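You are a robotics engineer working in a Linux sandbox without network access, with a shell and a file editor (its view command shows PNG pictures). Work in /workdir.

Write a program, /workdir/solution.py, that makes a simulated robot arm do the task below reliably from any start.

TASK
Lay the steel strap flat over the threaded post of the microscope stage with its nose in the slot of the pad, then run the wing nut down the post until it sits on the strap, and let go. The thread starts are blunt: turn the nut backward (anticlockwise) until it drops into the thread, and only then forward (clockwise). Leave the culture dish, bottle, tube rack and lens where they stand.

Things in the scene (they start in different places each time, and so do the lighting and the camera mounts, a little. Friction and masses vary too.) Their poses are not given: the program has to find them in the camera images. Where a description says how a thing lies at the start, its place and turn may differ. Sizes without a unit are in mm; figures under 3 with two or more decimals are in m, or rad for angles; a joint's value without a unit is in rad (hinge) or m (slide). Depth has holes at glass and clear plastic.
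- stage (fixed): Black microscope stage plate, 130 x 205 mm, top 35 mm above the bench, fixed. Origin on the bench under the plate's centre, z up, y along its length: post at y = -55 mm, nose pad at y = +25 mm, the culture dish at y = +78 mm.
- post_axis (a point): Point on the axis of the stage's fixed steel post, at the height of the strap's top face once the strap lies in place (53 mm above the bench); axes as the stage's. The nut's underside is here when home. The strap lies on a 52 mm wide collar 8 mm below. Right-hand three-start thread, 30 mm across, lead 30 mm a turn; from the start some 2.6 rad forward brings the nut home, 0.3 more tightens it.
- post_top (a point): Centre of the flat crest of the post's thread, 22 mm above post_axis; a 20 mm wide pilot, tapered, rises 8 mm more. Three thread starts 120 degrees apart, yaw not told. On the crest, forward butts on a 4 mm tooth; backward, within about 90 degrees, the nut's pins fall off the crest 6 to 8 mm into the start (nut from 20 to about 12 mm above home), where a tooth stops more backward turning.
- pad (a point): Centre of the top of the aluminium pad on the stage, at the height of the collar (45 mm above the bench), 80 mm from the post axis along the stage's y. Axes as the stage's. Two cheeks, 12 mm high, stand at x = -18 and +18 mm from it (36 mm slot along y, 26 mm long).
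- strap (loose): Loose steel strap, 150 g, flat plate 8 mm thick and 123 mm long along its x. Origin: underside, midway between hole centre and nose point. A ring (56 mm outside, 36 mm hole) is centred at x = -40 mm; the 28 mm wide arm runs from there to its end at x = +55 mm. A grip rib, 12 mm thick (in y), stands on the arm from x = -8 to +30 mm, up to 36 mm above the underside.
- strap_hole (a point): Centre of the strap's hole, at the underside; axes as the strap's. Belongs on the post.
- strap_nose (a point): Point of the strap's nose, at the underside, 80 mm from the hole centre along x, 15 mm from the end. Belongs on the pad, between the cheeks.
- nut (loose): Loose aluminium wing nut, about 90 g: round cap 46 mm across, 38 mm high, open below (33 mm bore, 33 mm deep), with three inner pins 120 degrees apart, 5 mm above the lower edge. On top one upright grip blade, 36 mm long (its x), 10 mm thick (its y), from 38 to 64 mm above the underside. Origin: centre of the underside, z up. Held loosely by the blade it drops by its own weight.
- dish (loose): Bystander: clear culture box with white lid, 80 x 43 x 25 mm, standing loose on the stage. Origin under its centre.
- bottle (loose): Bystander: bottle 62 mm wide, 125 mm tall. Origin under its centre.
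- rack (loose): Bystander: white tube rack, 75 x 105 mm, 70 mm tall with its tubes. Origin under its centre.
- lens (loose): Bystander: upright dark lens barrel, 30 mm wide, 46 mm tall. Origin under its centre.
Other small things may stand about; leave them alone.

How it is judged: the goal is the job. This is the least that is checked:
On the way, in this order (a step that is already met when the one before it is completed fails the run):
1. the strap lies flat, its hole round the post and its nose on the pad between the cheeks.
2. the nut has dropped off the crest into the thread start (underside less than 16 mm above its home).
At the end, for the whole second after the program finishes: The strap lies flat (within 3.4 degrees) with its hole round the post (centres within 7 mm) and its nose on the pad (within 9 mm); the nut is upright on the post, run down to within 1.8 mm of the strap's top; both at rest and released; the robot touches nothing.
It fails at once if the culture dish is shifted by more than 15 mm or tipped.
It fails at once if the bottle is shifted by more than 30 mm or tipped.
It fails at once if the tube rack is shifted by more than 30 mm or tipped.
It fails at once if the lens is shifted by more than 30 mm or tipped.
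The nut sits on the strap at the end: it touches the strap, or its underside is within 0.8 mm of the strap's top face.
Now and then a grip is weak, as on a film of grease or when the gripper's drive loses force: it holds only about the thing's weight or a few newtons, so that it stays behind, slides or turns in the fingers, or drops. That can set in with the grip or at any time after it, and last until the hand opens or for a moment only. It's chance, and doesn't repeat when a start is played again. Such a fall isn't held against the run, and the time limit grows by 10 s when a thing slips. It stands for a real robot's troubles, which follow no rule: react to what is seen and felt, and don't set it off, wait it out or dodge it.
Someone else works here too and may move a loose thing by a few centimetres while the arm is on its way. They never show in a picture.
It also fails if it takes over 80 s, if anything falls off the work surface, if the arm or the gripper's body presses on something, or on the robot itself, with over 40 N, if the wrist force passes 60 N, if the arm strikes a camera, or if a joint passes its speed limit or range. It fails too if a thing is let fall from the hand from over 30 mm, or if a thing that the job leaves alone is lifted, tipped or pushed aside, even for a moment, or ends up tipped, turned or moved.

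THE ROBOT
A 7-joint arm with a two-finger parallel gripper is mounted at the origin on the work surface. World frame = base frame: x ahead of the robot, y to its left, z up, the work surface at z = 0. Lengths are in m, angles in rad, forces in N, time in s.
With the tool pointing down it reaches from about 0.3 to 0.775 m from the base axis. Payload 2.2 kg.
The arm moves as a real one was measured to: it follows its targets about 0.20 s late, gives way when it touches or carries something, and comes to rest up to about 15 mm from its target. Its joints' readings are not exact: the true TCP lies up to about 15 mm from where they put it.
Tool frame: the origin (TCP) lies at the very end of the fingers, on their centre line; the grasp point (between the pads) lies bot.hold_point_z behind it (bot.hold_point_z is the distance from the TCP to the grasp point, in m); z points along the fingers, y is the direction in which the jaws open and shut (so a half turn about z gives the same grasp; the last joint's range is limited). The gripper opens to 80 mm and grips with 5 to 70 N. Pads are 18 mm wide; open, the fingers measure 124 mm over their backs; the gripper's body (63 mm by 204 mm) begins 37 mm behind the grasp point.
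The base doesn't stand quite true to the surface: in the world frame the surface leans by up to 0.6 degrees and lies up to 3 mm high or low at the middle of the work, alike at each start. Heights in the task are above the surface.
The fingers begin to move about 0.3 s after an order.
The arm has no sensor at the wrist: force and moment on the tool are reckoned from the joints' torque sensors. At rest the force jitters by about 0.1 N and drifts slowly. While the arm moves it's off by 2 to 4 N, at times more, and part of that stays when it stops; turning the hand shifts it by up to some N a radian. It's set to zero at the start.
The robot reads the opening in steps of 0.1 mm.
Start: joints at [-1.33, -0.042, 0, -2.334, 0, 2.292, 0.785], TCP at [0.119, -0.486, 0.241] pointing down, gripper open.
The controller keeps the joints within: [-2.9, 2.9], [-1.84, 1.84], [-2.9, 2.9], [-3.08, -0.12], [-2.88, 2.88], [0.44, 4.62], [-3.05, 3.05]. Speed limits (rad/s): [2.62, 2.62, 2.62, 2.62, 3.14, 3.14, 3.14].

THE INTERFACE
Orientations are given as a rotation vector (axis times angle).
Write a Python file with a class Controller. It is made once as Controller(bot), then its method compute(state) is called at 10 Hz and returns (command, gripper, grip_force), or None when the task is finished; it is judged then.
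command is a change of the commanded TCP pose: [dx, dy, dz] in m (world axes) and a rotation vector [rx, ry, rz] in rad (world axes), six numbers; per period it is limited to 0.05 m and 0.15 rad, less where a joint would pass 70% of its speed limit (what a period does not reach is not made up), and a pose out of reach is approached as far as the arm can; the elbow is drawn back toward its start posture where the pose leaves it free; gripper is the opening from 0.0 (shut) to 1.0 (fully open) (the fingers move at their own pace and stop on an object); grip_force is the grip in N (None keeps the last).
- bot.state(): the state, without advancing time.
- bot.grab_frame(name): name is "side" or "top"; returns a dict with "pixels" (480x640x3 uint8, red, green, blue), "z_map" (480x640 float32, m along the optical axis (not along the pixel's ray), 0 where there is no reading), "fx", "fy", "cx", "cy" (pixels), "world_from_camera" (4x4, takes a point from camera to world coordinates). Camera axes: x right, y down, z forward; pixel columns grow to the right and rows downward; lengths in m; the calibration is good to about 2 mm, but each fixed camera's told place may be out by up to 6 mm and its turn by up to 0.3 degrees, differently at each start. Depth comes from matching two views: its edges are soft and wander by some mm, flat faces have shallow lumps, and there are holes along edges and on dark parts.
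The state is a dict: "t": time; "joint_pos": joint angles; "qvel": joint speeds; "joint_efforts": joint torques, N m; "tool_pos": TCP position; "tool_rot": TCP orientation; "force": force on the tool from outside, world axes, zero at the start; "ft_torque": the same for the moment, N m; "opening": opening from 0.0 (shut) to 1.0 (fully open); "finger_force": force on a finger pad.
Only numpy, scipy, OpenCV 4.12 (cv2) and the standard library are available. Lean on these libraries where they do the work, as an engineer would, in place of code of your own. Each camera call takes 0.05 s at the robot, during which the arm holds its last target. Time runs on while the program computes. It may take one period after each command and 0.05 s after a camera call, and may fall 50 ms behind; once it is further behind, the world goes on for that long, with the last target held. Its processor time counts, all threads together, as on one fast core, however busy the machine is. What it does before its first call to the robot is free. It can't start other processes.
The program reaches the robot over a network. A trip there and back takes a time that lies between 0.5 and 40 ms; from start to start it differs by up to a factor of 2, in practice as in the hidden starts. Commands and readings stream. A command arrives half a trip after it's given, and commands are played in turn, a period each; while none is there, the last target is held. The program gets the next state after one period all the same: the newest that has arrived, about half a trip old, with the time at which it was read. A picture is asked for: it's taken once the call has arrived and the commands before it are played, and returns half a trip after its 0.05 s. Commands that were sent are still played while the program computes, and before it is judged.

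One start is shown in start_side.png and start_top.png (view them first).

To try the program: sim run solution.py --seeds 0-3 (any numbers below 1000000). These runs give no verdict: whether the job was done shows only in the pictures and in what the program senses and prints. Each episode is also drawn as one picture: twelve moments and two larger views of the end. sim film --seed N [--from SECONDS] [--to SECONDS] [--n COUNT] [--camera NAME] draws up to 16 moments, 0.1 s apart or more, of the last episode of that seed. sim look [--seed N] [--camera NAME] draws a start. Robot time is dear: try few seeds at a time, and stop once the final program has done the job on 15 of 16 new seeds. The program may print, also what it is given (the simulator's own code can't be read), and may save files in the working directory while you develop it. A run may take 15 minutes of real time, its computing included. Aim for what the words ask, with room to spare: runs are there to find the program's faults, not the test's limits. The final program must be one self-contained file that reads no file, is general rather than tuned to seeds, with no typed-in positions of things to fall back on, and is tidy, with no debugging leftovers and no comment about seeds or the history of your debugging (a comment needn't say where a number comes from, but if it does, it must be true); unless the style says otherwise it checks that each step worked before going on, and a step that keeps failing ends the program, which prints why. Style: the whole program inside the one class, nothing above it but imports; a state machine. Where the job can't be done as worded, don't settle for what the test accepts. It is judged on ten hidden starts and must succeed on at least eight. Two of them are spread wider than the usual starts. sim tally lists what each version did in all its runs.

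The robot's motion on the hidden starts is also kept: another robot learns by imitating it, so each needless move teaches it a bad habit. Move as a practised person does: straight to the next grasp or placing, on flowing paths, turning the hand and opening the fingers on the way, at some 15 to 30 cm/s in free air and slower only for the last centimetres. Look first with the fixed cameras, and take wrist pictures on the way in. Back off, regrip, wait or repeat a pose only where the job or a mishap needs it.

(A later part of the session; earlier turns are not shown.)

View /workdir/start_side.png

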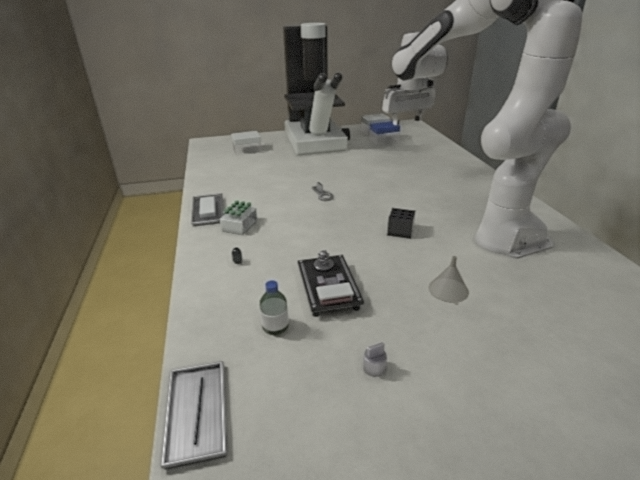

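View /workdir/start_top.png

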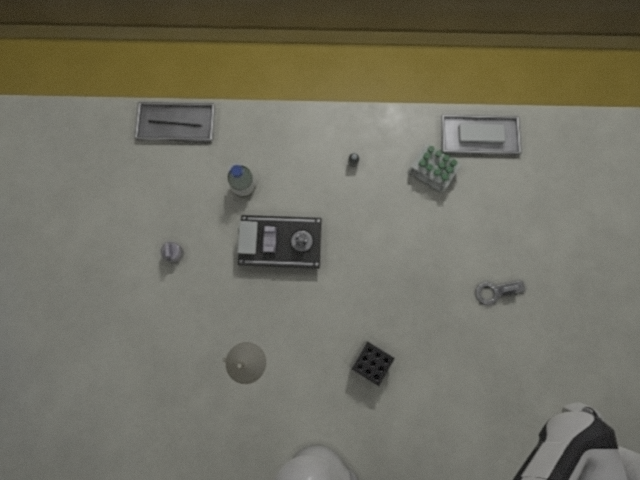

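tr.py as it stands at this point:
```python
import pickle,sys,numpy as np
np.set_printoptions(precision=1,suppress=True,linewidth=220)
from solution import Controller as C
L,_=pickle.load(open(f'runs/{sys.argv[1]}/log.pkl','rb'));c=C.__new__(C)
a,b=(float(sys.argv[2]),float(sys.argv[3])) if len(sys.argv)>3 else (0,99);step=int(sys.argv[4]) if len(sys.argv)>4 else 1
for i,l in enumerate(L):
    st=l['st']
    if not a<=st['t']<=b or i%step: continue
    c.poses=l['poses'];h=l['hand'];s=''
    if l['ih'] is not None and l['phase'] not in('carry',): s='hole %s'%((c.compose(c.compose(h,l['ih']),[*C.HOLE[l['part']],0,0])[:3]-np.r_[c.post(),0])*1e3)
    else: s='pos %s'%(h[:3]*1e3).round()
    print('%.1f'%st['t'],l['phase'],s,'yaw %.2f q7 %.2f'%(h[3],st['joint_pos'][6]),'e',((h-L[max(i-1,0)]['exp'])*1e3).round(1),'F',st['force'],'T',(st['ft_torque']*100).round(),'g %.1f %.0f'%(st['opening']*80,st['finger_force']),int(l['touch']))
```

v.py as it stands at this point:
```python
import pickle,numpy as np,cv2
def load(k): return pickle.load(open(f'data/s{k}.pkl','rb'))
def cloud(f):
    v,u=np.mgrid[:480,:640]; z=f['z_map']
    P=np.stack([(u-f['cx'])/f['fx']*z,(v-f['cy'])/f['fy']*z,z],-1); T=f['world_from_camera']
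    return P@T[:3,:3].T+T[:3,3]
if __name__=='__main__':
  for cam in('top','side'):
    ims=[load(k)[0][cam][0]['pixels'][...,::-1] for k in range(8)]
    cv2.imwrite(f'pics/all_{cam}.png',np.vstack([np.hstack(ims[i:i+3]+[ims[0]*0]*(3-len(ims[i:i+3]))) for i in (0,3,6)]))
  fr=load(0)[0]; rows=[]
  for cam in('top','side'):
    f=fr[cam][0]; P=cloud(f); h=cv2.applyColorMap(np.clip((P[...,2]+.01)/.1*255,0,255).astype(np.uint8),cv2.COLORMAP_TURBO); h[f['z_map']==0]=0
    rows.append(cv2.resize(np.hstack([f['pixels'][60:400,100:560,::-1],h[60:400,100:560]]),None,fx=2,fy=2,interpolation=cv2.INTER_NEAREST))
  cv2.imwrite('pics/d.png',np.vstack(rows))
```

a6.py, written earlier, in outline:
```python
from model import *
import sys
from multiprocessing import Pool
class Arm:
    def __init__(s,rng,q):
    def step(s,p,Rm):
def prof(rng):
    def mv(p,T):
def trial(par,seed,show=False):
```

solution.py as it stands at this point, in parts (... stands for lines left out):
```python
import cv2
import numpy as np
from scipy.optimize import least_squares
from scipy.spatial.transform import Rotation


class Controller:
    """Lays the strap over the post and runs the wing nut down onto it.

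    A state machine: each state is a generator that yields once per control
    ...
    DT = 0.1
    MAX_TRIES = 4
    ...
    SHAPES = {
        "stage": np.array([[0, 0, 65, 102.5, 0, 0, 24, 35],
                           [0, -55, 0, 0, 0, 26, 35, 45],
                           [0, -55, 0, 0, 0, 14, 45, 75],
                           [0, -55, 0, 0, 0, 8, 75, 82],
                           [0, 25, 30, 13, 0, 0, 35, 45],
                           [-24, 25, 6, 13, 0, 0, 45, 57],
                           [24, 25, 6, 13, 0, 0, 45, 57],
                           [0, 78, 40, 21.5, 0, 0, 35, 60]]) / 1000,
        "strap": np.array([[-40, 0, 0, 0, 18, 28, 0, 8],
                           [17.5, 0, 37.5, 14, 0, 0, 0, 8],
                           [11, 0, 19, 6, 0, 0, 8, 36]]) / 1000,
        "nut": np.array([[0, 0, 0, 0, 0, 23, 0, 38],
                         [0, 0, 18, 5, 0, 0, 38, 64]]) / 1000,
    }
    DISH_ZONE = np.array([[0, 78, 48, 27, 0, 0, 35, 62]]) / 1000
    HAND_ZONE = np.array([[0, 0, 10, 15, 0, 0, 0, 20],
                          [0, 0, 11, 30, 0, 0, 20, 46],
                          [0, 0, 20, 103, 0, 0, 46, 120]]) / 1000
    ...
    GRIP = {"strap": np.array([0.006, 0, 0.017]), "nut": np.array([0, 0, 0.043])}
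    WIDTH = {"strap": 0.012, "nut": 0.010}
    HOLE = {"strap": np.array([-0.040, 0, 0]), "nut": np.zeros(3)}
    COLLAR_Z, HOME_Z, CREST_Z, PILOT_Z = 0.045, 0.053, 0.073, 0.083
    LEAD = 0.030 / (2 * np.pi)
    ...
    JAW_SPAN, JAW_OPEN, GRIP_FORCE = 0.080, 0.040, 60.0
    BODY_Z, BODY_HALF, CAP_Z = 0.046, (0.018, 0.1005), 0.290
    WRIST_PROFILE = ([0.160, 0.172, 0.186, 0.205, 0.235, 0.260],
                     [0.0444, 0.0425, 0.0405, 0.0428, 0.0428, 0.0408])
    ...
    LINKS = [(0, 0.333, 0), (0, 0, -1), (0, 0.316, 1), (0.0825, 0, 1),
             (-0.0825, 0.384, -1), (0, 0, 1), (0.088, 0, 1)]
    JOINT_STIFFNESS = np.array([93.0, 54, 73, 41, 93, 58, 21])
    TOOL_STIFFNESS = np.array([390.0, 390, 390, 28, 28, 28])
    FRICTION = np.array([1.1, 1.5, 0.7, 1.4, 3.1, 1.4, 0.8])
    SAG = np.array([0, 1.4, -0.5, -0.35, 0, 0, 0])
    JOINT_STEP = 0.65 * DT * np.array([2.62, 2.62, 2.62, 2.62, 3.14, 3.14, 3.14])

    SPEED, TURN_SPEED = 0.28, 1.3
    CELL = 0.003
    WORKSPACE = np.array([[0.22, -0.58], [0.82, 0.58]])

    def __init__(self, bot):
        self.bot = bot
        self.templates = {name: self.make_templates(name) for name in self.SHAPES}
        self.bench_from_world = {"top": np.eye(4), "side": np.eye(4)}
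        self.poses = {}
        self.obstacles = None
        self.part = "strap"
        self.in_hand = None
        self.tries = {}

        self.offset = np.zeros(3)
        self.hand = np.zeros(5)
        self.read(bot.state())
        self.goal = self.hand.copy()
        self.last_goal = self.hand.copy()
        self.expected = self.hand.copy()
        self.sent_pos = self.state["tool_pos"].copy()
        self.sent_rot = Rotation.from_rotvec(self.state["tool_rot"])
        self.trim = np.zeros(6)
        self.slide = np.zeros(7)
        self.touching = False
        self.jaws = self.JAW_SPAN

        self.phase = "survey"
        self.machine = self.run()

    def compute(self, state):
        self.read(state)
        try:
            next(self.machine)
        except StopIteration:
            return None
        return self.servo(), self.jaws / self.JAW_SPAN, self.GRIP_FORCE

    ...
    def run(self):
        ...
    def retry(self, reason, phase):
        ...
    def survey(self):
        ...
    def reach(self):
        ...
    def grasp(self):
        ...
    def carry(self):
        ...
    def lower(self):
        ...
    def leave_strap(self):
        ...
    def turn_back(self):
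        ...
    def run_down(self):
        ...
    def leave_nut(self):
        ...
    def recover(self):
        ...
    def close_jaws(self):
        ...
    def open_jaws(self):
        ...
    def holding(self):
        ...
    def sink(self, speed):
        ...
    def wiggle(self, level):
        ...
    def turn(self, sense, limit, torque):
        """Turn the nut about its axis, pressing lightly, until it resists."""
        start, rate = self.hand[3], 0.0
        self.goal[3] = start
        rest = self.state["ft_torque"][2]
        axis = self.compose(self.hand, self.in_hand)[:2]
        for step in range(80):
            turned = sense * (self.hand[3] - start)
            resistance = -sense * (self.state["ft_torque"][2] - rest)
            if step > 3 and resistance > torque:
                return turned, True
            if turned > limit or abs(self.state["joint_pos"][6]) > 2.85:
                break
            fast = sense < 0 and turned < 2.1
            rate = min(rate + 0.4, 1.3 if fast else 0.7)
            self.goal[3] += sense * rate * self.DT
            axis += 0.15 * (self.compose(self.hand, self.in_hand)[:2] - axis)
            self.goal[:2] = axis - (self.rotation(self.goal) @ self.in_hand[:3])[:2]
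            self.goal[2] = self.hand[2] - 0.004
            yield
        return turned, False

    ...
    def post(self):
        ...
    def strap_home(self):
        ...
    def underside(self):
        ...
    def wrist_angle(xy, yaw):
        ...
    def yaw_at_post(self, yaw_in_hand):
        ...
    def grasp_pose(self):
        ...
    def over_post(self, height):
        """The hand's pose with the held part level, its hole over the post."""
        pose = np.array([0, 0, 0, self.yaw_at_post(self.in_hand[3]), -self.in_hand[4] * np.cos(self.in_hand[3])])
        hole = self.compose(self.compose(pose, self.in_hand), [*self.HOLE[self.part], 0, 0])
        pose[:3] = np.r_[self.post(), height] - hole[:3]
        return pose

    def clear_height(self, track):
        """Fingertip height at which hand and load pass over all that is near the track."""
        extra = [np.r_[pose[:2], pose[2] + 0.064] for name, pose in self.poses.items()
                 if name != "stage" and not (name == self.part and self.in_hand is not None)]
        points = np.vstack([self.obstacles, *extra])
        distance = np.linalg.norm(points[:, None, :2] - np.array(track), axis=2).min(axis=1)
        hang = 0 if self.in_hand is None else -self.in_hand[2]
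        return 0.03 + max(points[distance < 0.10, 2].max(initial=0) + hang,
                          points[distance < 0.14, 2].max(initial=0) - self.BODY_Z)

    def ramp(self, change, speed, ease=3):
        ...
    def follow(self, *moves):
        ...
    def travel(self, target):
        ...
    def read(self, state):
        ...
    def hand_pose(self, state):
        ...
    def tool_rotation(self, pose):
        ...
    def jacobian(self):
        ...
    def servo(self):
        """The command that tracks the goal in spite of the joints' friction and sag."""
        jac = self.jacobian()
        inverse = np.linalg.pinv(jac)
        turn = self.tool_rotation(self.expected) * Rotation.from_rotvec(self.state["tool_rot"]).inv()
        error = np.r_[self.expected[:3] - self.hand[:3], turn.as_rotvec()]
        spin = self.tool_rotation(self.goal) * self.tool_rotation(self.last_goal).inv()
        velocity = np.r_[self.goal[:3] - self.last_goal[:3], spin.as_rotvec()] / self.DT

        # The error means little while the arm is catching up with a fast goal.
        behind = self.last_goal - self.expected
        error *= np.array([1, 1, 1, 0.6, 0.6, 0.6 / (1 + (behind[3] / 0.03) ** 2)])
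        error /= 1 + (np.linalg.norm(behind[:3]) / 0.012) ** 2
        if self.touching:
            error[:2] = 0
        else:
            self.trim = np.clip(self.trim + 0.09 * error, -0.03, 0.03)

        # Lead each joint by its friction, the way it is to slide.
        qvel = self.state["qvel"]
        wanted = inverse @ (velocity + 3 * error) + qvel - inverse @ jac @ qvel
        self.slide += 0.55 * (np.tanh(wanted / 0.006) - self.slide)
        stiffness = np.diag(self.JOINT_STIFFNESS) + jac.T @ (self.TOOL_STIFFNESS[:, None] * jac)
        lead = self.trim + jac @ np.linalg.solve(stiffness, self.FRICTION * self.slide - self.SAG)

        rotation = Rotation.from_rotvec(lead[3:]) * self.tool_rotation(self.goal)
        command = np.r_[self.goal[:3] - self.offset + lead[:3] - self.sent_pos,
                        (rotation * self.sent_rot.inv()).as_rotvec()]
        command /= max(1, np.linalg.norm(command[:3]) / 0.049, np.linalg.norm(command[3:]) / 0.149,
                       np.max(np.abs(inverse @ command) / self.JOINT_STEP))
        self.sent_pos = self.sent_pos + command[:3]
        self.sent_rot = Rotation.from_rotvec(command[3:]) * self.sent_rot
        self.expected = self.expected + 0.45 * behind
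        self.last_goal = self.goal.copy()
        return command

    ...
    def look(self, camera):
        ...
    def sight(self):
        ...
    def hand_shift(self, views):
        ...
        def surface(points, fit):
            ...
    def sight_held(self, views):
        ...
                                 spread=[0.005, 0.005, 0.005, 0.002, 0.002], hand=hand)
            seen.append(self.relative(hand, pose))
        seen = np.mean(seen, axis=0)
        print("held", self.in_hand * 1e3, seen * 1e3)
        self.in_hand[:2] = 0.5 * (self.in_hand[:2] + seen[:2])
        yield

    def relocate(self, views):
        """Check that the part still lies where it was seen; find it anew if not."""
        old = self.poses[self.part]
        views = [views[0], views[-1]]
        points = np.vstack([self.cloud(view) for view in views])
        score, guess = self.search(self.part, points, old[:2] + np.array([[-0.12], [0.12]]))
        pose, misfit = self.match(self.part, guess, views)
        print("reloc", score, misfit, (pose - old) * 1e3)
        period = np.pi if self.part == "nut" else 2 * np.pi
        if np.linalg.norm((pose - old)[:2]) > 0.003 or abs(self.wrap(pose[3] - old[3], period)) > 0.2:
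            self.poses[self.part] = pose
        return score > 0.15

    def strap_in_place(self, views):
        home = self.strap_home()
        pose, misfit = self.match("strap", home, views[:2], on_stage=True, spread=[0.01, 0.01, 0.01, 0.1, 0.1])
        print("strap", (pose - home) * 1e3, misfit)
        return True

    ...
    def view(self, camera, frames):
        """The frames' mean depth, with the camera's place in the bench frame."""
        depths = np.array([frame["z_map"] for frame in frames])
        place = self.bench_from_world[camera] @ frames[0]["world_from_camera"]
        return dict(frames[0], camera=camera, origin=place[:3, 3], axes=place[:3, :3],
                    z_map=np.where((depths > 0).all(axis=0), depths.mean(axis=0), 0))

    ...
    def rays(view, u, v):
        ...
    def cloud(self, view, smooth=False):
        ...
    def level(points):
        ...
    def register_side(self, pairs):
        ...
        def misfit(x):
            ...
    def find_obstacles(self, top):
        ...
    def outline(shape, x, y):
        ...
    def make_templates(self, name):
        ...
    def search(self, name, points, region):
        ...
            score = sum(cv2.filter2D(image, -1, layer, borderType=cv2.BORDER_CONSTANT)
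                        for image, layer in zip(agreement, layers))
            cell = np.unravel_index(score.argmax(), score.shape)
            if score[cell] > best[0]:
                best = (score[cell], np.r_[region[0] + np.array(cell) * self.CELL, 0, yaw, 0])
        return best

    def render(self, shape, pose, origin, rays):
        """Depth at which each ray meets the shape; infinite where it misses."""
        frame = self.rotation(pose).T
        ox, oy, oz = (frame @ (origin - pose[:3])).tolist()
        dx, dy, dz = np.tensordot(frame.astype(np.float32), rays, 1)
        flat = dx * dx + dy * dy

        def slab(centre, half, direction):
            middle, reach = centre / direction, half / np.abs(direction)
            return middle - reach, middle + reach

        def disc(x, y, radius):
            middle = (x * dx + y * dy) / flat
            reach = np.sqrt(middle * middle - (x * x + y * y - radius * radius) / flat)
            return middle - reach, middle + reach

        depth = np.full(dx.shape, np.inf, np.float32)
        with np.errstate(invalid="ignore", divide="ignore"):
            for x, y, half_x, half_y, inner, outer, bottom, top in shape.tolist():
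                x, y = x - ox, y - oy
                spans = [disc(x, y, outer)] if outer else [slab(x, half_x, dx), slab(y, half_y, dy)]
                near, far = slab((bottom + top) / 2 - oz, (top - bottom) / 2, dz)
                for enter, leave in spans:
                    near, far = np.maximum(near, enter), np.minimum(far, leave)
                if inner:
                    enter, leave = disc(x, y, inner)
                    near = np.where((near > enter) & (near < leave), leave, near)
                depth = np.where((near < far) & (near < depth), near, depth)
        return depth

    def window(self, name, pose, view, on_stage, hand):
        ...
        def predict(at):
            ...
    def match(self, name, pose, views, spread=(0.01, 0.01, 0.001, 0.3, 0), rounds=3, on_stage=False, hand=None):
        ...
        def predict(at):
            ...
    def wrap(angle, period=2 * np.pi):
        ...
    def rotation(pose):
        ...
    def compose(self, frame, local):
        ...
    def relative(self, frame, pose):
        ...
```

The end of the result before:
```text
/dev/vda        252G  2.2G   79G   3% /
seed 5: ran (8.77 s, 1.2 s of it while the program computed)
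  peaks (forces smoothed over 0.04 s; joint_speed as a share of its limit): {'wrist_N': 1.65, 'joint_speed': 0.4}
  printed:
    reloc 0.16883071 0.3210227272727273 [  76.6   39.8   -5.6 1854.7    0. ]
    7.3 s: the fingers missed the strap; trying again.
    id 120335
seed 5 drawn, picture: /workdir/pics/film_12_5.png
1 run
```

```bash
cd /workdir; python3 tr.py 120335; cat > fr.py <<'E'
import pickle,sys,glob,numpy as np,cv2
from v import cloud
fs=[pickle.load(open(f,'rb')) for f in sorted(glob.glob(f'runs/{sys.argv[1]}/f*.pkl'))]
a=[];b=[]
for k in map(int,sys.argv[2:]):
    n,f,st,ph,part=fs[k];T=np.linalg.inv(f['world_from_camera']);c=T[:3,:3]@(st['tool_pos']-[0,0,.05])+T[:3,3];u,v=int(c[0]/c[2]*f['fx']+f['cx']),int(c[1]/c[2]*f['fy']+f['cy']);r=60;u=np.clip(u,r,640-r);v=np.clip(v,r,480-r)
    h=cv2.applyColorMap(np.clip((cloud(f)[...,2]+.01)/.18*255,0,255).astype(np.uint8),cv2.COLORMAP_TURBO); h[f['z_map']==0]=0
    a.append(cv2.resize(f['pixels'][v-r:v+r,u-r:u+r,::-1],None,fx=4,fy=4,interpolation=cv2.INTER_CUBIC));b.append(cv2.resize(h[v-r:v+r,u-r:u+r],None,fx=4,fy=4,interpolation=0))
cv2.imwrite('pics/d.png',np.vstack([np.hstack(a),np.hstack(b)]));print([(i,f[0],f[3],f[4],round(f[2]['t'],1)) for i,f in enumerate(fs)])
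E
python3 fr.py 120335 4 7
```

View /workdir/pics/d.png

```text
0.0 reach pos [ 119. -486.  241.] yaw -1.33 q7 0.79 e [0. 0. 0. 0. 0.] F [0. 0. 0.] T [-0.  0.  1.] g 80.0 0 0
1.4 reach pos [ 119. -486.  241.] yaw -1.33 q7 0.79 e [-0.  -0.  -0.  -0.1 -0.1] F [-0.1 -0.1 -0.1] T [-3.  2. -1.] g 80.0 0 0
1.6 reach pos [ 120. -486.  241.] yaw -1.33 q7 0.79 e [-0.7 -0.4  0.1 -1.6 -0.1] F [-0.5 -0.2  0.2] T [-6.  8.  0.] g 80.0 0 0
1.6 reach pos [ 122. -485.  241.] yaw -1.32 q7 0.79 e [-2.4 -1.3  0.4 -6.1  0.5] F [-0.7 -1.   0. ] T [-26.  11.  -7.] g 80.0 0 0
1.8 reach pos [ 130. -481.  240.] yaw -1.31 q7 0.78 e [ -4.8  -2.2   0.5 -10.9   2.7] F [-2.1 -1.3  0.7] T [-20.  34.   5.] g 76.6 0 0
1.9 reach pos [ 145. -475.  238.] yaw -1.27 q7 0.78 e [ -5.8  -2.8   0.8 -12.3   2.7] F [-1.1 -1.4 -0.6] T [-36.  22.  -9.] g 67.7 0 0
1.9 reach pos [ 167. -466.  235.] yaw -1.22 q7 0.78 e [-3.4 -2.1  1.4 -9.3  1. ] F [-1.5 -1.8  0.6] T [-36.  21.  -3.] g 57.9 0 0
2.0 reach pos [ 194. -454.  232.] yaw -1.16 q7 0.78 e [ 0.6  0.5  2.6 -3.  -1.7] F [ 0.7 -1.2 -0.5] T [-47. -10. -20.] g 47.9 0 0
2.1 reach pos [ 221. -441.  227.] yaw -1.10 q7 0.78 e [ 3.3  3.6  4.1  2.3 -4.3] F [-0.5 -1.8 -0.4] T [-74.  28.  -6.] g 41.1 0 0
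2.2 reach pos [ 246. -428.  220.] yaw -1.04 q7 0.78 e [ 4.3  5.9  4.7  3.6 -5.4] F [-2.3 -0.6  0.8] T [-8. 62. 38.] g 40.1 0 0
2.4 reach pos [ 271. -415.  211.] yaw -0.99 q7 0.78 e [ 4.   7.9  4.1  1.5 -4.7] F [-0.8 -1.2  1.2] T [-13.  18.   8.] g 40.0 0 0
2.5 reach pos [ 294. -402.  200.] yaw -0.93 q7 0.78 e [ 2.  10.1  2.7  3.2 -3.1] F [-1.  -0.9  0.6] T [-9. 19.  6.] g 40.0 0 0
2.5 reach pos [ 318. -391.  190.] yaw -0.87 q7 0.78 e [ 0.1 10.5  2.5  8.5 -1.6] F [-2.4 -1.7  0.4] T [-42.  66.  37.] g 40.0 0 0
2.6 reach pos [ 342. -381.  181.] yaw -0.81 q7 0.78 e [-0.6  9.7  3.4 10.1 -1.2] F [-0.4 -3.1 -0.2] T [-98.  13.  -5.] g 40.0 0 0
2.8 reach pos [ 368. -371.  172.] yaw -0.75 q7 0.79 e [-0.7  8.9  4.1  8.8 -0.9] F [-1.8 -2.  -0.2] T [-61.  53.  32.] g 40.0 0 0
2.9 reach pos [ 393. -361.  163.] yaw -0.69 q7 0.80 e [-0.8  8.6  4.2  7.6 -0.3] F [-1.4 -1.2  0. ] T [-34.  43.  28.] g 40.0 0 0
3.0 reach pos [ 418. -350.  155.] yaw -0.63 q7 0.80 e [-1.1  8.7  3.8  6.5  0.5] F [-0.5 -1.6 -0.2] T [-48.  17.  12.] g 40.0 0 0
3.0 reach pos [ 443. -339.  148.] yaw -0.58 q7 0.80 e [-1.1  8.7  3.5  3.7 -0.9] F [-2.  -3.1 -1. ] T [-102.   57.   42.] g 40.0 0 0
3.1 reach pos [ 469. -329.  143.] yaw -0.53 q7 0.80 e [-0.1  8.9  3.3 -0.3 -5.3] F [-1.3 -3.2  0.2] T [-85.  38.  34.] g 40.0 0 0
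3.2 reach pos [ 492. -319.  139.] yaw -0.47 q7 0.79 e [ 1.9 10.   3.1  3.3 -4.6] F [-1.7 -2.8  0.3] T [-83.  65.  58.] g 40.0 0 0
3.4 reach pos [ 511. -311.  136.] yaw -0.43 q7 0.78 e [ 4.9 11.2  2.6  9.6 -2.9] F [-1.6 -2.5  0.3] T [-78.  72.  67.] g 40.0 0 0
3.5 reach pos [ 523. -307.  133.] yaw -0.41 q7 0.77 e [ 7.8 11.2  2.1 12.1 -4.9] F [-1.  -2.8 -1.1] T [-115.   47.   59.] g 40.0 0 0
3.5 reach pos [ 527. -307.  130.] yaw -0.40 q7 0.76 e [ 7.1  9.2  1.7  9.9 -5.3] F [-0.8 -3.2 -1.4] T [-128.   40.   54.] g 40.0 0 0
3.6 reach pos [ 525. -309.  126.] yaw -0.40 q7 0.75 e [2.3 6.  1.2 6.4 0.6] F [-1.7 -3.1 -1.1] T [-116.   44.   49.] g 40.0 0 0
3.8 reach pos [ 523. -311.  121.] yaw -0.39 q7 0.75 e [-1.3  2.6  0.3  4.6  3.5] F [-2.1 -4.  -0.6] T [-128.   57.   58.] g 40.0 0 0
3.9 reach pos [ 522. -313.  116.] yaw -0.39 q7 0.74 e [-3.1  1.  -1.7  4.1  4.4] F [-2.3 -4.6 -0.3] T [-130.   67.   67.] g 40.0 0 0
4.0 reach pos [ 523. -313.  112.] yaw -0.39 q7 0.74 e [-3.5  0.3 -3.4  4.   4.1] F [-2.1 -4.2  0.5] T [-111.   66.   66.] g 40.0 0 0
4.2 reach pos [ 523. -314.  110.] yaw -0.39 q7 0.74 e [-3.  -0.9 -2.7  2.1  3.1] F [-2.  -4.3  0.5] T [-117.   65.   62.] g 40.0 0 0
4.4 grasp pos [ 519. -312.  106.] yaw -0.40 q7 0.74 e [-7.2  0.8 -3.5 -0.5  2.4] F [-2.1 -4.2  1.1] T [-104.   69.   62.] g 40.0 0 0
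4.7 grasp pos [ 521. -311.  102.] yaw -0.40 q7 0.74 e [-0.9 -0.3 -3.7 -3.7  2.7] F [-1.  -4.   1.4] T [-95.  39.  44.] g 40.0 0 0
4.8 grasp pos [ 521. -312.  102.] yaw -0.40 q7 0.74 e [-1.6 -0.8 -2.   6.2  2.1] F [-1.2 -4.1  1.2] T [-96.  39.  42.] g 40.0 0 0
4.9 grasp pos [ 523. -312.  102.] yaw -0.44 q7 0.77 e [-3.  -2.4 -0.3 21.6 -0.7] F [-2.6 -3.7  0.9] T [-87.  72.  59.] g 40.0 0 0
5.0 grasp pos [ 528. -311.  104.] yaw -0.52 q7 0.84 e [-4.1 -3.4  1.3 27.7 -2.8] F [-1.7 -1.8  1. ] T [-30.  44.  30.] g 40.0 0 0
5.1 grasp pos [ 535. -308.  105.] yaw -0.63 q7 0.95 e [-3.9 -2.6  2.6 24.6 -1.7] F [-1.3 -2.   0.6] T [-44.  34.  24.] g 40.0 0 0
5.2 grasp pos [ 544. -303.  105.] yaw -0.75 q7 1.07 e [-2.8 -0.8  3.5 20.6 -0.2] F [-1.3 -2.2  1.6] T [-33.  35.  21.] g 40.0 0 0
5.3 grasp pos [ 553. -299.  106.] yaw -0.87 q7 1.19 e [-1.8  1.   3.8 17.6  1.2] F [ 0.4 -1.9 -0.5] T [-66. -11. -15.] g 40.0 0 0
5.4 grasp pos [ 562. -295.  106.] yaw -1.00 q7 1.32 e [-1.5  2.   3.8 15.3  2.4] F [ 0.4 -1.7 -1. ] T [-72.  -5. -21.] g 40.0 0 0
5.5 grasp pos [ 570. -292.  105.] yaw -1.13 q7 1.45 e [-1.6  2.2  3.6 13.5  3.4] F [ 0.9 -2.4 -0.5] T [-79. -24. -38.] g 40.0 0 0
5.6 grasp pos [ 579. -289.  105.] yaw -1.26 q7 1.57 e [-1.9  2.   4.5 12.2  4.1] F [ 0.3 -2.8 -0.4] T [-92.  -8. -39.] g 40.0 0 0
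5.7 grasp pos [ 587. -286.  102.] yaw -1.38 q7 1.70 e [-1.9  1.8  7.3 11.3  3.2] F [ 2.2 -1.5  1.9] T [-29. -83. -52.] g 40.0 0 0
5.8 grasp pos [ 595. -283.   95.] yaw -1.51 q7 1.82 e [-2.   2.6  9.   4.3  4.7] F [ 0.8 -1.8  1.8] T [-42. -38. -35.] g 40.0 0 0
5.9 grasp pos [ 600. -279.   84.] yaw -1.60 q7 1.91 e [-1.6  4.4  8.  -9.2  6.9] F [2.1 0.3 1. ] T [ 10. -70. -23.] g 40.0 0 0
6.0 grasp pos [ 604. -278.   70.] yaw -1.64 q7 1.96 e [ -0.9   5.2   5.5 -12.8   4.4] F [3.  0.7 0.6] T [ 24. -93. -21.] g 40.0 0 0
6.1 grasp pos [ 605. -278.   55.] yaw -1.66 q7 1.98 e [-1.3  4.5  2.5 -5.6  1.3] F [ 2.6 -0.4  0.2] T [-12. -82. -32.] g 40.0 0 0
6.2 grasp pos [ 605. -279.   40.] yaw -1.66 q7 1.98 e [-2.4  3.   0.5  2.5 -1.3] F [ 2.4 -1.   0.1] T [-24. -89. -42.] g 40.0 0 0
6.3 grasp pos [ 604. -280.   27.] yaw -1.66 q7 1.98 e [-3.1  2.  -1.4  9.6 -3.3] F [ 1.8 -0.4  0.1] T [ -7. -67. -26.] g 40.0 0 0
6.4 grasp pos [ 605. -281.   17.] yaw -1.66 q7 1.98 e [-3.3  1.1 -3.8 13.1 -4.9] F [ 1.7  1.2 -0.2] T [ 40. -63.   3.] g 40.0 0 0
6.5 grasp pos [ 604. -281.   11.] yaw -1.66 q7 1.98 e [-3.7  0.2 -5.9 14.3 -4.5] F [ 3.1  1.  -0.1] T [  37. -115.  -19.] g 40.0 0 0
6.6 grasp pos [ 605. -282.    9.] yaw -1.67 q7 1.99 e [-3.1 -0.7 -5.  14.1 -3.3] F [ 2.8  0.1 -0.4] T [  2. -97. -30.] g 40.0 0 0
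6.7 grasp pos [ 607. -283.   11.] yaw -1.67 q7 1.99 e [-1.5 -1.7 -2.3 10.  -3.2] F [ 2.5 -0.9  0.3] T [-21. -96. -43.] g 36.6 0 0
6.8 grasp pos [ 608. -284.   12.] yaw -1.67 q7 1.99 e [-0.2 -2.5 -0.3  6.2 -3.9] F [ 2.7 -1.   0.2] T [-24. -95. -45.] g 27.7 0 0
6.9 grasp pos [ 608. -284.   12.] yaw -1.68 q7 1.99 e [ 0.2 -2.5  0.4  4.5 -4. ] F [ 2.3 -0.7  0. ] T [-19. -86. -41.] g 17.8 0 0
7.0 grasp pos [ 608. -284.   12.] yaw -1.68 q7 2.00 e [ 0.3 -2.2  0.6  2.8 -3.7] F [ 2.  -1.1 -0.2] T [-28. -74. -43.] g 7.9 0 0
7.1 grasp pos [ 609. -283.   12.] yaw -1.68 q7 2.00 e [ 0.6 -1.6  0.7 -0.4 -3. ] F [ 2.1 -1.4 -0.1] T [-35. -77. -49.] g 1.2 0 0
7.2 grasp pos [ 609. -282.   12.] yaw -1.68 q7 2.00 e [ 0.9 -0.8  0.7 -2.  -2.1] F [ 1.9 -1.6 -0.2] T [-42. -71. -50.] g 0.4 0 0
7.3 recover pos [ 609. -282.   12.] yaw -1.68 q7 2.00 e [ 0.9 -0.5  0.6 -2.  -1.7] F [ 1.8 -1.7 -0.2] T [-51. -64. -51.] g 0.4 0 0
7.4 None pos [ 609. -282.   12.] yaw -1.68 q7 2.00 e [ 0.9 -0.3  0.5 -1.9 -1.5] F [ 1.8 -1.8 -0.1] T [-54. -61. -51.] g 0.4 0 0
[(0, 'top', 'survey', 'strap', 0.1), (1, 'top', 'survey', 'strap', 0.1), (2, 'side', 'survey', 'strap', 0.2), (3, 'side', 'survey', 'strap', 0.3), (4, 'top', 'reach', 'strap', 3.9), (5, 'side', 'reach', 'strap', 4.1), (6, 'side', 'reach', 'strap', 4.3), (7, 'side', 'reach', 'strap', 4.5)]
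```

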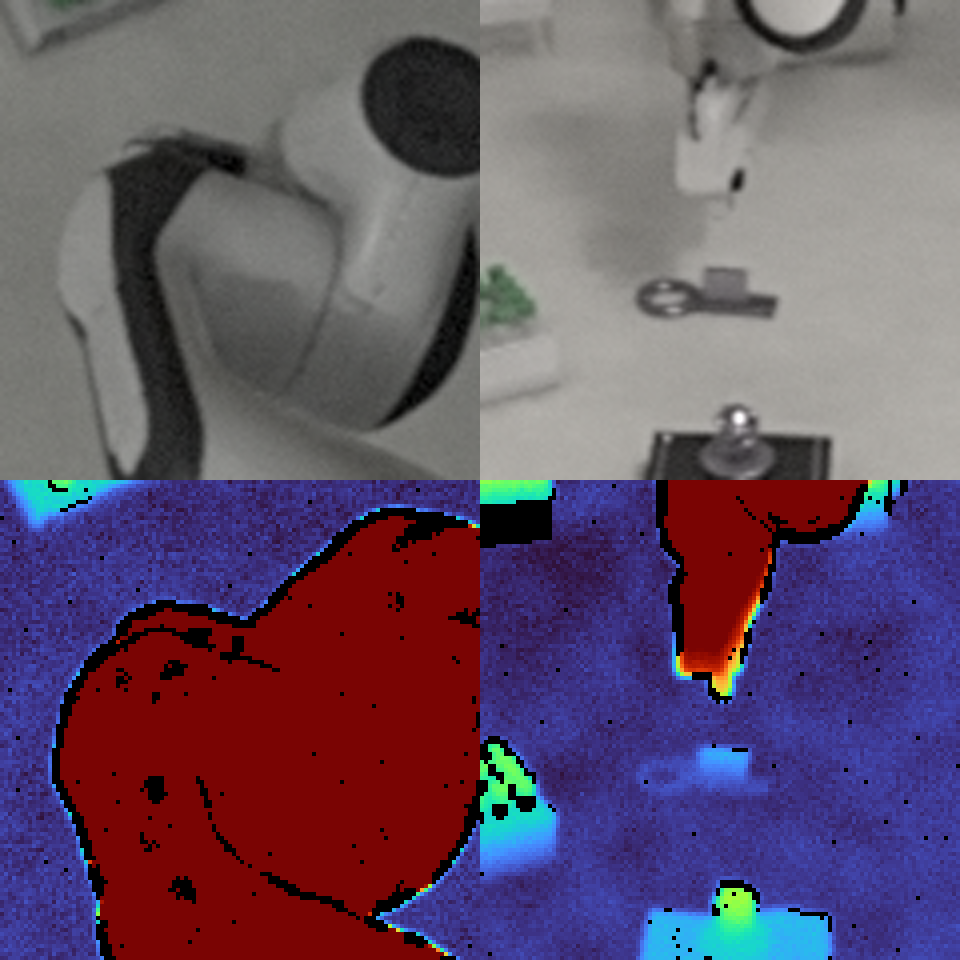

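```bash
cd /workdir; python3 - <<'E'
s=open('solution.py').read()
a=s.index('    def relocate(self');b=s.index('    def strap_in_place')
s=s[:a]+'''    def relocate(self, views):
        """Check that the part still lies where it was seen; find it anew if not."""
        old = self.poses[self.part]
        side = self.view("side", [view["frame"] for view in views[1:]])
        gain, guess = self.track(self.part, side)
        pose, misfit = self.match(self.part, guess, [side])
        print("reloc", gain, misfit, (pose - old) * 1e3)
        period = np.pi if self.part == "nut" else 2 * np.pi
        if np.linalg.norm((pose - old)[:2]) > 0.004 or abs(self.wrap(pose[3] - old[3], period)) > 0.35:
            self.poses[self.part] = pose
        return gain > 0.3

'''+s[b:]
s=s.replace('''dict(frames[0], camera=camera,''','''dict(frames[0], frame=frames[0], camera=camera,''')
s=s.replace('''    def render(self''','''    def track(self, name, view):
        """Slide renderings of the part over the view, round where it last lay.

        Returns the share of the part that is seen (about) and its rough pose.
        """
        old, origin = self.poses[name], view["origin"]
        x, y, z = (old[:3] - origin) @ view["axes"]
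        centre = np.round([x / z * view["fx"] + view["cx"], y / z * view["fy"] + view["cy"]]).astype(int)
        half, roam = int(0.075 / z * view["fx"]), int(0.07 / z * view["fx"])
        v, u = np.mgrid[-half - roam:half + roam + 1, -half - roam:half + roam + 1] + centre[::-1, None, None]
        depth = cv2.remap(view["z_map"], u.astype(np.float32), v.astype(np.float32), cv2.INTER_NEAREST)
        rays = self.rays(view, u, v)
        bench = np.float32(-origin[2]) / rays[2]
        points = np.moveaxis(rays * depth, 0, -1) + origin
        clutter = cKDTree(self.clutter()[:, :2]).query(points[..., :2], distance_upper_bound=0.015)[0] < 1
        hidden = (points[..., 2] > 0.075) | (clutter & (points[..., 2] > 0.004))
        known = ((depth > 0) & ~hidden).astype(np.float32)
        rise = known * np.clip(bench - depth, -0.01, 0.05)
        inner = np.s_[..., roam:-roam, roam:-roam]
        best = (-np.inf, None)
        for yaw in old[3] + np.arange(0, np.pi if name == "nut" else 2 * np.pi, np.pi / 12):
            pose = np.r_[old[:3], yaw, 0]
            drawn = np.maximum(bench[inner] - self.render(self.SHAPES[name], pose, origin, rays[inner]), 0)
            drawn = np.minimum(cv2.GaussianBlur(drawn, (0, 0), 1.05), 0.05)
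            gain = 2 * cv2.matchTemplate(rise, drawn, cv2.TM_CCORR) - cv2.matchTemplate(known, drawn ** 2, cv2.TM_CCORR)
            row, column = np.unravel_index(gain.argmax(), gain.shape)
            if gain[row, column] > best[0]:
                pose[:2] = origin[:2] + (rays[:2] * bench)[:, row + half, column + half]
                best = (gain[row, column], gain[row, column] / np.sum(drawn ** 2), pose)
        return best[1:]

    def render(self''')
s=s.replace('''        extra = [np.r_[pose[:2], pose[2] + 0.064] for name, pose in self.poses.items()
                 if name != "stage" and not (name == self.part and self.in_hand is not None)]
        points = np.vstack([self.obstacles, *extra])
''','''        points = self.clutter()
''')
s=s.replace('''    def clear_height(''','''    def clutter(self):
        """Points on the tops of everything but the part in work."""
        other = "nut" if self.part == "strap" else "strap"
        shape, pose = self.SHAPES[other], self.poses[other]
        x, y = np.mgrid[-0.07:0.07:0.008, -0.07:0.07:0.008].reshape(2, -1)
        z = np.where(self.outline(shape, x, y) < 0, shape[:, 7], 0).max(axis=1)
        return np.vstack([self.obstacles, np.c_[x, y, z][z > 0] @ self.rotation(pose).T + pose[:3]])

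    def clear_height(''')
s=s.replace("from scipy.spatial.transform","from scipy.spatial import cKDTree\nfrom scipy.spatial.transform")
s=s.replace("    SPEED, TURN_SPEED","    CATCH_UP, INERTIA = 0.45, 0.0\n    SPEED, TURN_SPEED")
s=s.replace("""        self.expected = self.expected + 0.45 * behind
        self.last_goal""","""        self.behind, self.velocity = behind, velocity
        self.last_goal""")
s=s.replace("""        self.read(state)
        try:""","""        periods = round((state["t"] - self.state["t"]) / self.DT)
        self.expected = self.expected + self.CATCH_UP * self.behind
        self.expected += (1 - (1 - self.CATCH_UP) ** max(periods - 1, 0)) * (self.last_goal - self.expected)
        self.read(state)
        try:""")
s=s.replace("""        self.trim = np.zeros(6)
""","""        self.behind = np.zeros(5)
        self.velocity = np.zeros(6)
        self.trim = np.zeros(6)
""")
s=s.replace("""self.SAG)

""","""self.SAG)
        lead[:3] += self.INERTIA * (velocity - self.velocity)[:3] / self.DT

""")
s=s.replace("""rest = self.state["ft_torque"][2]""","""rest = self.state["joint_efforts"][6]""").replace("""-sense * (self.state["ft_torque"][2] - rest)""","""-sense * (self.state["joint_efforts"][6] - rest)""")
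open('solution.py','w').write(s)
E
cat > a7.py <<'E'
from a6 import *
from solution import Controller as C
np.set_printoptions(precision=1)
C.make_templates=lambda s,n:None
class Bot:
    def __init__(s,seed):
        s.a=Arm(np.random.default_rng(seed),Q0);s.t=0
    def state(s):
        p,Rm,J=fk(s.a.x);return dict(t=s.t,joint_pos=s.a.x,qvel=s.a.v,tool_pos=p,tool_rot=R.from_matrix(Rm).as_rotvec(),opening=1)
def trial(par,seed,show=0):
    C.CATCH_UP,C.INERTIA,ease=par;b=Bot(seed);c=C(b);c.clear_height=lambda t:.12;rng=np.random.default_rng(seed);E=[];O=[]
    def run():
        for tg in([.48,-.27,.115,rng.uniform(-2,1),0],[.58,-.05,.145,1.4,0],[.45,.27,.115,rng.uniform(0,2),0],[.58,-.05,.165,1.1,0]):
            yield from c.travel(np.array(tg))
            for i in range(6): c.goal[2]-=.0015;yield;E.append(c.hand-c.expected)
            yield from c.follow((0,c.ramp(np.array([0,0,-.085,0,0]),.12,ease)))
            z=[]
            for i in range(6):
                yield;z.append(c.hand-c.goal)
            if show:print(np.array(z)[:,:3].T*1e3)
            O.append([np.min(z,0)[2],np.linalg.norm(z[-2][:2])])
    c.machine=run();p=c.sent_pos.copy();r=c.sent_rot
    while (o:=c.compute(b.state())) is not None:
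        p=p+o[0][:3];r=R.from_rotvec(o[0][3:])*r;b.a.step(p,r.as_matrix());b.t+=.1
    return np.r_[np.sqrt(np.mean(np.array(E)[:,:3]**2,0)),np.mean(O,0)]*1e3
for par in[(.45,0,3),(.45,0,6),(.55,0,6),(.65,0,6),(.55,.005,6),(.55,.01,6),(.45,.01,6),(.55,.015,6),(.65,.01,6)]:print(par,np.mean([trial(par,s) for s in range(4)],0))
E
export OMP_NUM_THREADS=1 OPENBLAS_NUM_THREADS=1; python3 a7.py; python3 -c "
import pickle,numpy as np
L,_=pickle.load(open('runs/120335/log.pkl','rb'));print(np.array([l['st']['joint_efforts'][6] for l in L]).round(2))"
```

```text
(0.45, 0, 3) [ 1.5  1.8  1.1 -0.3  1.4]
(0.45, 0, 6) [ 1.5  1.8  1.1 -0.3  1.1]
(0.55, 0, 6) [ 1.   1.2  1.1 -2.   1.3]
(0.65, 0, 6) [ 0.6  0.6  1.3 -3.4  1.4]
(0.55, 0.005, 6) [ 0.8  0.9  0.9 -1.3  1. ]
(0.55, 0.01, 6) [ 0.8  0.7  1.  -1.2  0.9]
(0.45, 0.01, 6) [1.5 1.3 0.9 1.  0.8]
(0.55, 0.015, 6) [ 1.   0.9  1.3 -1.6  0.9]
(0.65, 0.01, 6) [ 1.2  1.   1.2 -2.5  1. ]
[-0.02 -0.04 -0.19 -0.46 -0.33 -0.44 -0.34 -0.47 -0.33  0.06 -0.25  0.14
  0.81  0.4   0.74  0.72  0.54  0.38 -0.08  0.18  0.28  0.18  0.14  0.08
  0.19  0.25  0.24  0.23  0.53  0.38  0.88  1.08  0.76  0.6   0.57  0.19
  0.15 -0.05 -0.05 -0.18 -0.06  0.04  0.08  0.02 -0.04  0.02  0.19  0.06
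  0.13 -0.04 -0.07 -0.   -0.01 -0.08 -0.11 -0.18 -0.44]
```

```bash
cd /workdir; python3 -c "
import pickle,numpy as np
np.set_printoptions(precision=2,suppress=True,linewidth=200)
L=pickle.load(open('data/e2_12033.pkl','rb'))
for i in range(0,130,4): s=L[i][0];print(s['joint_efforts'][4:],s['qvel'],s['ft_torque'],s['force'])
L,_=pickle.load(open('runs/120335/log.pkl','rb'));print()
for l in L[::2]: s=l['st'];print(s['joint_efforts'][4:],s['qvel'],s['ft_torque'],s['force'])
"
```

```text
[ 0.48  2.26 -0.03] [ 0.  0.  0.  0.  0.  0. -0.] [-0.    0.01 -0.01] [-0.01 -0.08  0.05]
[ 0.09  2.44 -0.54] [ 0.12  0.    0.11 -0.05 -0.    0.   -0.3 ] [ 0.1  -0.25 -0.13] [-0.26 -0.28  0.84]
[ 1.92  2.59 -0.06] [ 0.39 -0.05  0.26 -0.12 -0.    0.07 -0.7 ] [-0.56  0.57  0.28] [-1.87 -2.26 -0.09]
[2.36 2.7  0.33] [ 0.44  0.03  0.25  0.   -0.    0.08 -0.78] [-0.87  0.67  0.66] [-2.43 -2.53 -0.27]
[1.32 1.94 0.78] [ 0.31  0.28  0.12  0.29 -0.04 -0.   -0.66] [-1.69  0.35  1.08] [-1.09 -5.03 -0.68]
[1.58 1.56 0.92] [ 0.06  0.11 -0.02  0.1  -0.02  0.   -0.12] [-1.95  0.12  1.27] [-0.44 -5.85 -0.93]
[1.32 1.8  0.73] [ 0.07  0.02 -0.11  0.04 -0.01 -0.   -0.05] [-1.59  0.58  1.12] [-1.7  -5.38  0.33]
[1.59 2.36 0.89] [ 0.09  0.1  -0.09  0.   -0.03  0.07 -0.01] [-1.76  0.63  1.29] [-1.74 -5.92  0.65]
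[1.63 2.2  0.96] [ 0.07  0.06 -0.07 -0.   -0.    0.07 -0.  ] [-1.93  0.5   1.36] [-1.53 -6.37 -0.18]
[1.65 1.85 1.09] [ 0.06  0.04 -0.07 -0.07 -0.    0.12  0.  ] [-2.13  0.24  1.42] [-1.02 -6.78 -0.52]
[2.05 2.14 1.28] [ 0.05  0.   -0.05 -0.01  0.    0.02 -0.  ] [-2.17  0.65  1.53] [-1.72 -7.39  0.5 ]
[1.96 1.47 1.09] [ 0.13  0.   -0.   -0.   -0.    0.   -0.11] [-2.34  0.17  1.51] [-0.67 -8.17  0.11]
[1.6  1.05 1.02] [ 0.22 -0.07  0.14  0.   -0.    0.   -0.25] [-2.01  0.38  1.36] [-0.67 -7.01  0.65]
[2.3  0.41 1.45] [ 0.25 -0.    0.13  0.15 -0.03 -0.17 -0.3 ] [-2.65 -0.46  1.74] [ 1.17 -8.51 -1.24]
[1.82 0.83 1.05] [ 0.21  0.03  0.04  0.17 -0.03 -0.15 -0.24] [-2.04 -0.33  1.39] [ 1.48 -6.4   0.67]
[2.28 0.94 1.18] [ 0.06  0.06 -0.03  0.07 -0.   -0.03 -0.06] [-2.32 -0.43  1.55] [ 1.68 -7.21  0.02]
[2.76 0.5  1.28] [ 0.06  0.04 -0.09  0.05 -0.   -0.02 -0.02] [-2.4  -0.69  1.67] [ 2.56 -7.84  0.17]
[3.27 1.73 1.62] [ 0.1   0.09 -0.06  0.01 -0.   -0.   -0.  ] [-2.61 -0.53  1.78] [ 1.53 -8.6  -0.08]
[3.2  2.12 1.66] [ 0.06  0.06 -0.06  0.01  0.    0.07  0.  ] [-2.25 -0.57  1.62] [ 1.55 -7.63 -0.71]
[3.46 2.32 1.81] [ 0.05  0.08 -0.06 -0.    0.    0.1   0.  ] [-2.15 -0.4   1.49] [ 0.94 -7.3  -0.54]
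[4.06 2.34 1.86] [ 0.04  0.01 -0.04  0.   -0.    0.02  0.03] [-2.18 -0.31  1.48] [ 1.27 -7.08  0.01]
[4.03 1.93 1.91] [ 0.16 -0.04 -0.02 -0.11  0.05  0.05  0.47] [-2.09 -0.63  1.45] [ 2.52 -7.22  0.3 ]
[4.55 2.97 2.09] [ 0.44 -0.29 -0.   -0.28  0.02  0.    1.29] [-2.45 -0.13  1.73] [ 0.73 -8.38  0.1 ]
[4.21 3.23 1.85] [ 0.41 -0.21  0.13 -0.16  0.    0.    1.53] [-2.17  0.11  1.49] [-0.34 -6.99 -0.07]
[3.65 2.88 1.4 ] [ 0.29 -0.06  0.09  0.    0.   -0.06  1.12] [-1.89 -0.07  1.04] [ 0.12 -5.86  0.08]
[3.26 3.23 1.22] [ 0.04 -0.02 -0.   -0.    0.   -0.03  0.15] [-1.46  0.31  0.83] [-1.16 -4.56  0.19]
[3.   3.07 0.65] [ 0.04 -0.02 -0.06  0.    0.02 -0.04  0.  ] [-1.29  0.3   0.76] [-0.77 -4.54  0.23]
[3.19 3.67 0.57] [ 0.07  0.04 -0.03  0.    0.   -0.    0.  ] [-1.43  0.21  0.83] [-0.76 -4.8   0.28]
[3.   4.84 0.59] [ 0.04  0.1  -0.04 -0.    0.    0.1  -0.  ] [-1.33  0.66  1.02] [-2.28 -4.72 -0.16]
[2.98 4.87 0.65] [ 0.03  0.12 -0.04 -0.    0.    0.13 -0.01] [-1.41  0.69  1.07] [-2.11 -4.84  0.16]
[3.12 4.97 0.72] [ 0.03  0.01 -0.03 -0.    0.    0.02 -0.  ] [-1.52  0.73  1.12] [-2.22 -5.42  0.34]
[3.45 5.03 0.78] [-0.   -0.01 -0.12 -0.01  0.03 -0.   -0.41] [-1.75  0.64  1.21] [-2.5  -5.33 -0.55]
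[3.21 2.71 0.47] [-0.27 -0.11 -0.13 -0.04  0.04  0.   -1.07] [-1.43  0.05  0.85] [-0.49 -4.43 -0.61]

[ 0.46  2.26 -0.02] [-0. -0.  0. -0.  0. -0. -0.] [-0.    0.    0.01] [0. 0. 0.]
[ 0.62  2.47 -0.19] [-0.   -0.    0.02 -0.    0.   -0.    0.  ] [-0.06  0.08  0.  ] [-0.45 -0.23  0.2 ]
[ 1.63  2.8  -0.33] [ 0.12 -0.02  0.12 -0.06 -0.    0.02 -0.03] [-0.2   0.34  0.05] [-2.13 -1.33  0.71]
[ 1.97  2.61 -0.34] [ 0.3   0.    0.26 -0.1   0.01  0.13  0.  ] [-0.36  0.21 -0.03] [-1.46 -1.78  0.62]
[ 2.08  2.32 -0.33] [ 0.34  0.09  0.26 -0.07 -0.    0.18  0.  ] [-0.74  0.28 -0.06] [-0.54 -1.8  -0.42]
[-0.45  2.82 -0.25] [ 0.32  0.26  0.22 -0.   -0.01  0.24  0.  ] [-0.13  0.18  0.08] [-0.81 -1.21  1.22]
[0.17 3.07 0.81] [ 0.34  0.38  0.16  0.2  -0.18  0.17  0.01] [-0.42  0.66  0.37] [-2.37 -1.65  0.42]
[0.12 2.96 0.74] [ 0.37  0.46  0.11  0.33 -0.2   0.1   0.06] [-0.61  0.53  0.32] [-1.83 -2.04 -0.16]
[-0.23  2.82  0.54] [ 0.39  0.47  0.07  0.43 -0.19  0.01  0.  ] [-0.48  0.17  0.12] [-0.46 -1.64 -0.17]
[ 0.28  1.54 -0.08] [ 0.36  0.44  0.05  0.52 -0.16 -0.09 -0.04] [-0.85  0.38  0.34] [-1.27 -3.23  0.22]
[0.62 2.17 0.28] [ 0.24  0.3   0.    0.41 -0.05 -0.13 -0.11] [-0.78  0.72  0.67] [-1.61 -2.51  0.35]
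[2.07 2.59 0.14] [ 0.01  0.11 -0.02  0.07 -0.   -0.   -0.07] [-1.28  0.4   0.54] [-0.85 -3.21 -1.36]
[1.26 3.07 0.19] [ 0.1   0.08 -0.15  0.    0.    0.09 -0.05] [-1.28  0.57  0.58] [-2.07 -3.97 -0.62]
[2.88 3.1  0.24] [ 0.03  0.04 -0.03  0.01 -0.    0.03 -0.  ] [-1.11  0.66  0.66] [-2.11 -4.24  0.49]
[2.93 3.08 0.53] [ 0.07  0.03 -0.06  0.01  0.02  0.02 -0.  ] [-1.04  0.69  0.62] [-2.13 -4.19  1.1 ]
[2.67 2.07 0.88] [ 0.06  0.01 -0.06  0.03  0.09  0.    0.05] [-0.96  0.39  0.42] [-1.22 -4.13  1.19]
[2.1  1.94 0.76] [ 0.31  0.06 -0.23  0.16  0.18 -0.08  0.94] [-0.3   0.44  0.3 ] [-1.68 -1.81  1.04]
[2.14 1.84 0.57] [ 0.39  0.12 -0.26  0.25  0.19 -0.12  1.24] [-0.33  0.35  0.21] [-1.26 -2.19  1.57]
[1.96 1.45 0.15] [ 0.34  0.15 -0.24  0.27  0.18 -0.12  1.27] [-0.72 -0.05 -0.21] [ 0.39 -1.66 -1.04]
[ 1.94  1.26 -0.05] [ 0.29  0.18 -0.21  0.28  0.18 -0.11  1.27] [-0.92 -0.08 -0.39] [ 0.31 -2.75 -0.35]
[ 1.55  2.09 -0.06] [ 0.23  0.3  -0.16  0.25  0.16 -0.    1.11] [-0.42 -0.38 -0.35] [ 0.76 -1.83  1.8 ]
[0.85 2.22 0.08] [ 0.06  0.34 -0.03  0.15  0.    0.18  0.3 ] [ 0.24 -0.93 -0.21] [2.95 0.71 0.61]
[ 0.5   2.   -0.04] [-0.    0.29 -0.01  0.09 -0.    0.19  0.01] [-0.24 -0.89 -0.42] [ 2.37 -0.97  0.1 ]
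[0.92 2.73 0.19] [-0.01  0.19  0.    0.09  0.    0.09  0.  ] [ 0.4  -0.63  0.03] [ 1.67  1.25 -0.17]
[0.95 1.41 0.13] [-0.03  0.01  0.02  0.04 -0.    0.    0.02] [ 0.02 -0.97 -0.3 ] [ 2.82  0.06 -0.39]
[ 0.33  0.77 -0.07] [0.   0.   0.   0.02 0.   0.   0.03] [-0.24 -0.95 -0.45] [ 2.71 -1.    0.16]
[ 0.29  1.8  -0.01] [ 0.    0.    0.01 -0.    0.    0.    0.04] [-0.28 -0.74 -0.43] [ 2.02 -1.14 -0.21]
[ 0.18  2.01 -0.11] [ 0.    0.    0.01 -0.   -0.   -0.    0.01] [-0.42 -0.71 -0.5 ] [ 1.91 -1.55 -0.24]
[-0.28  2.12 -0.44] [-0.01 -0.    0.01 -0.   -0.    0.01  0.  ] [-0.54 -0.61 -0.51] [ 1.81 -1.84 -0.07]
```

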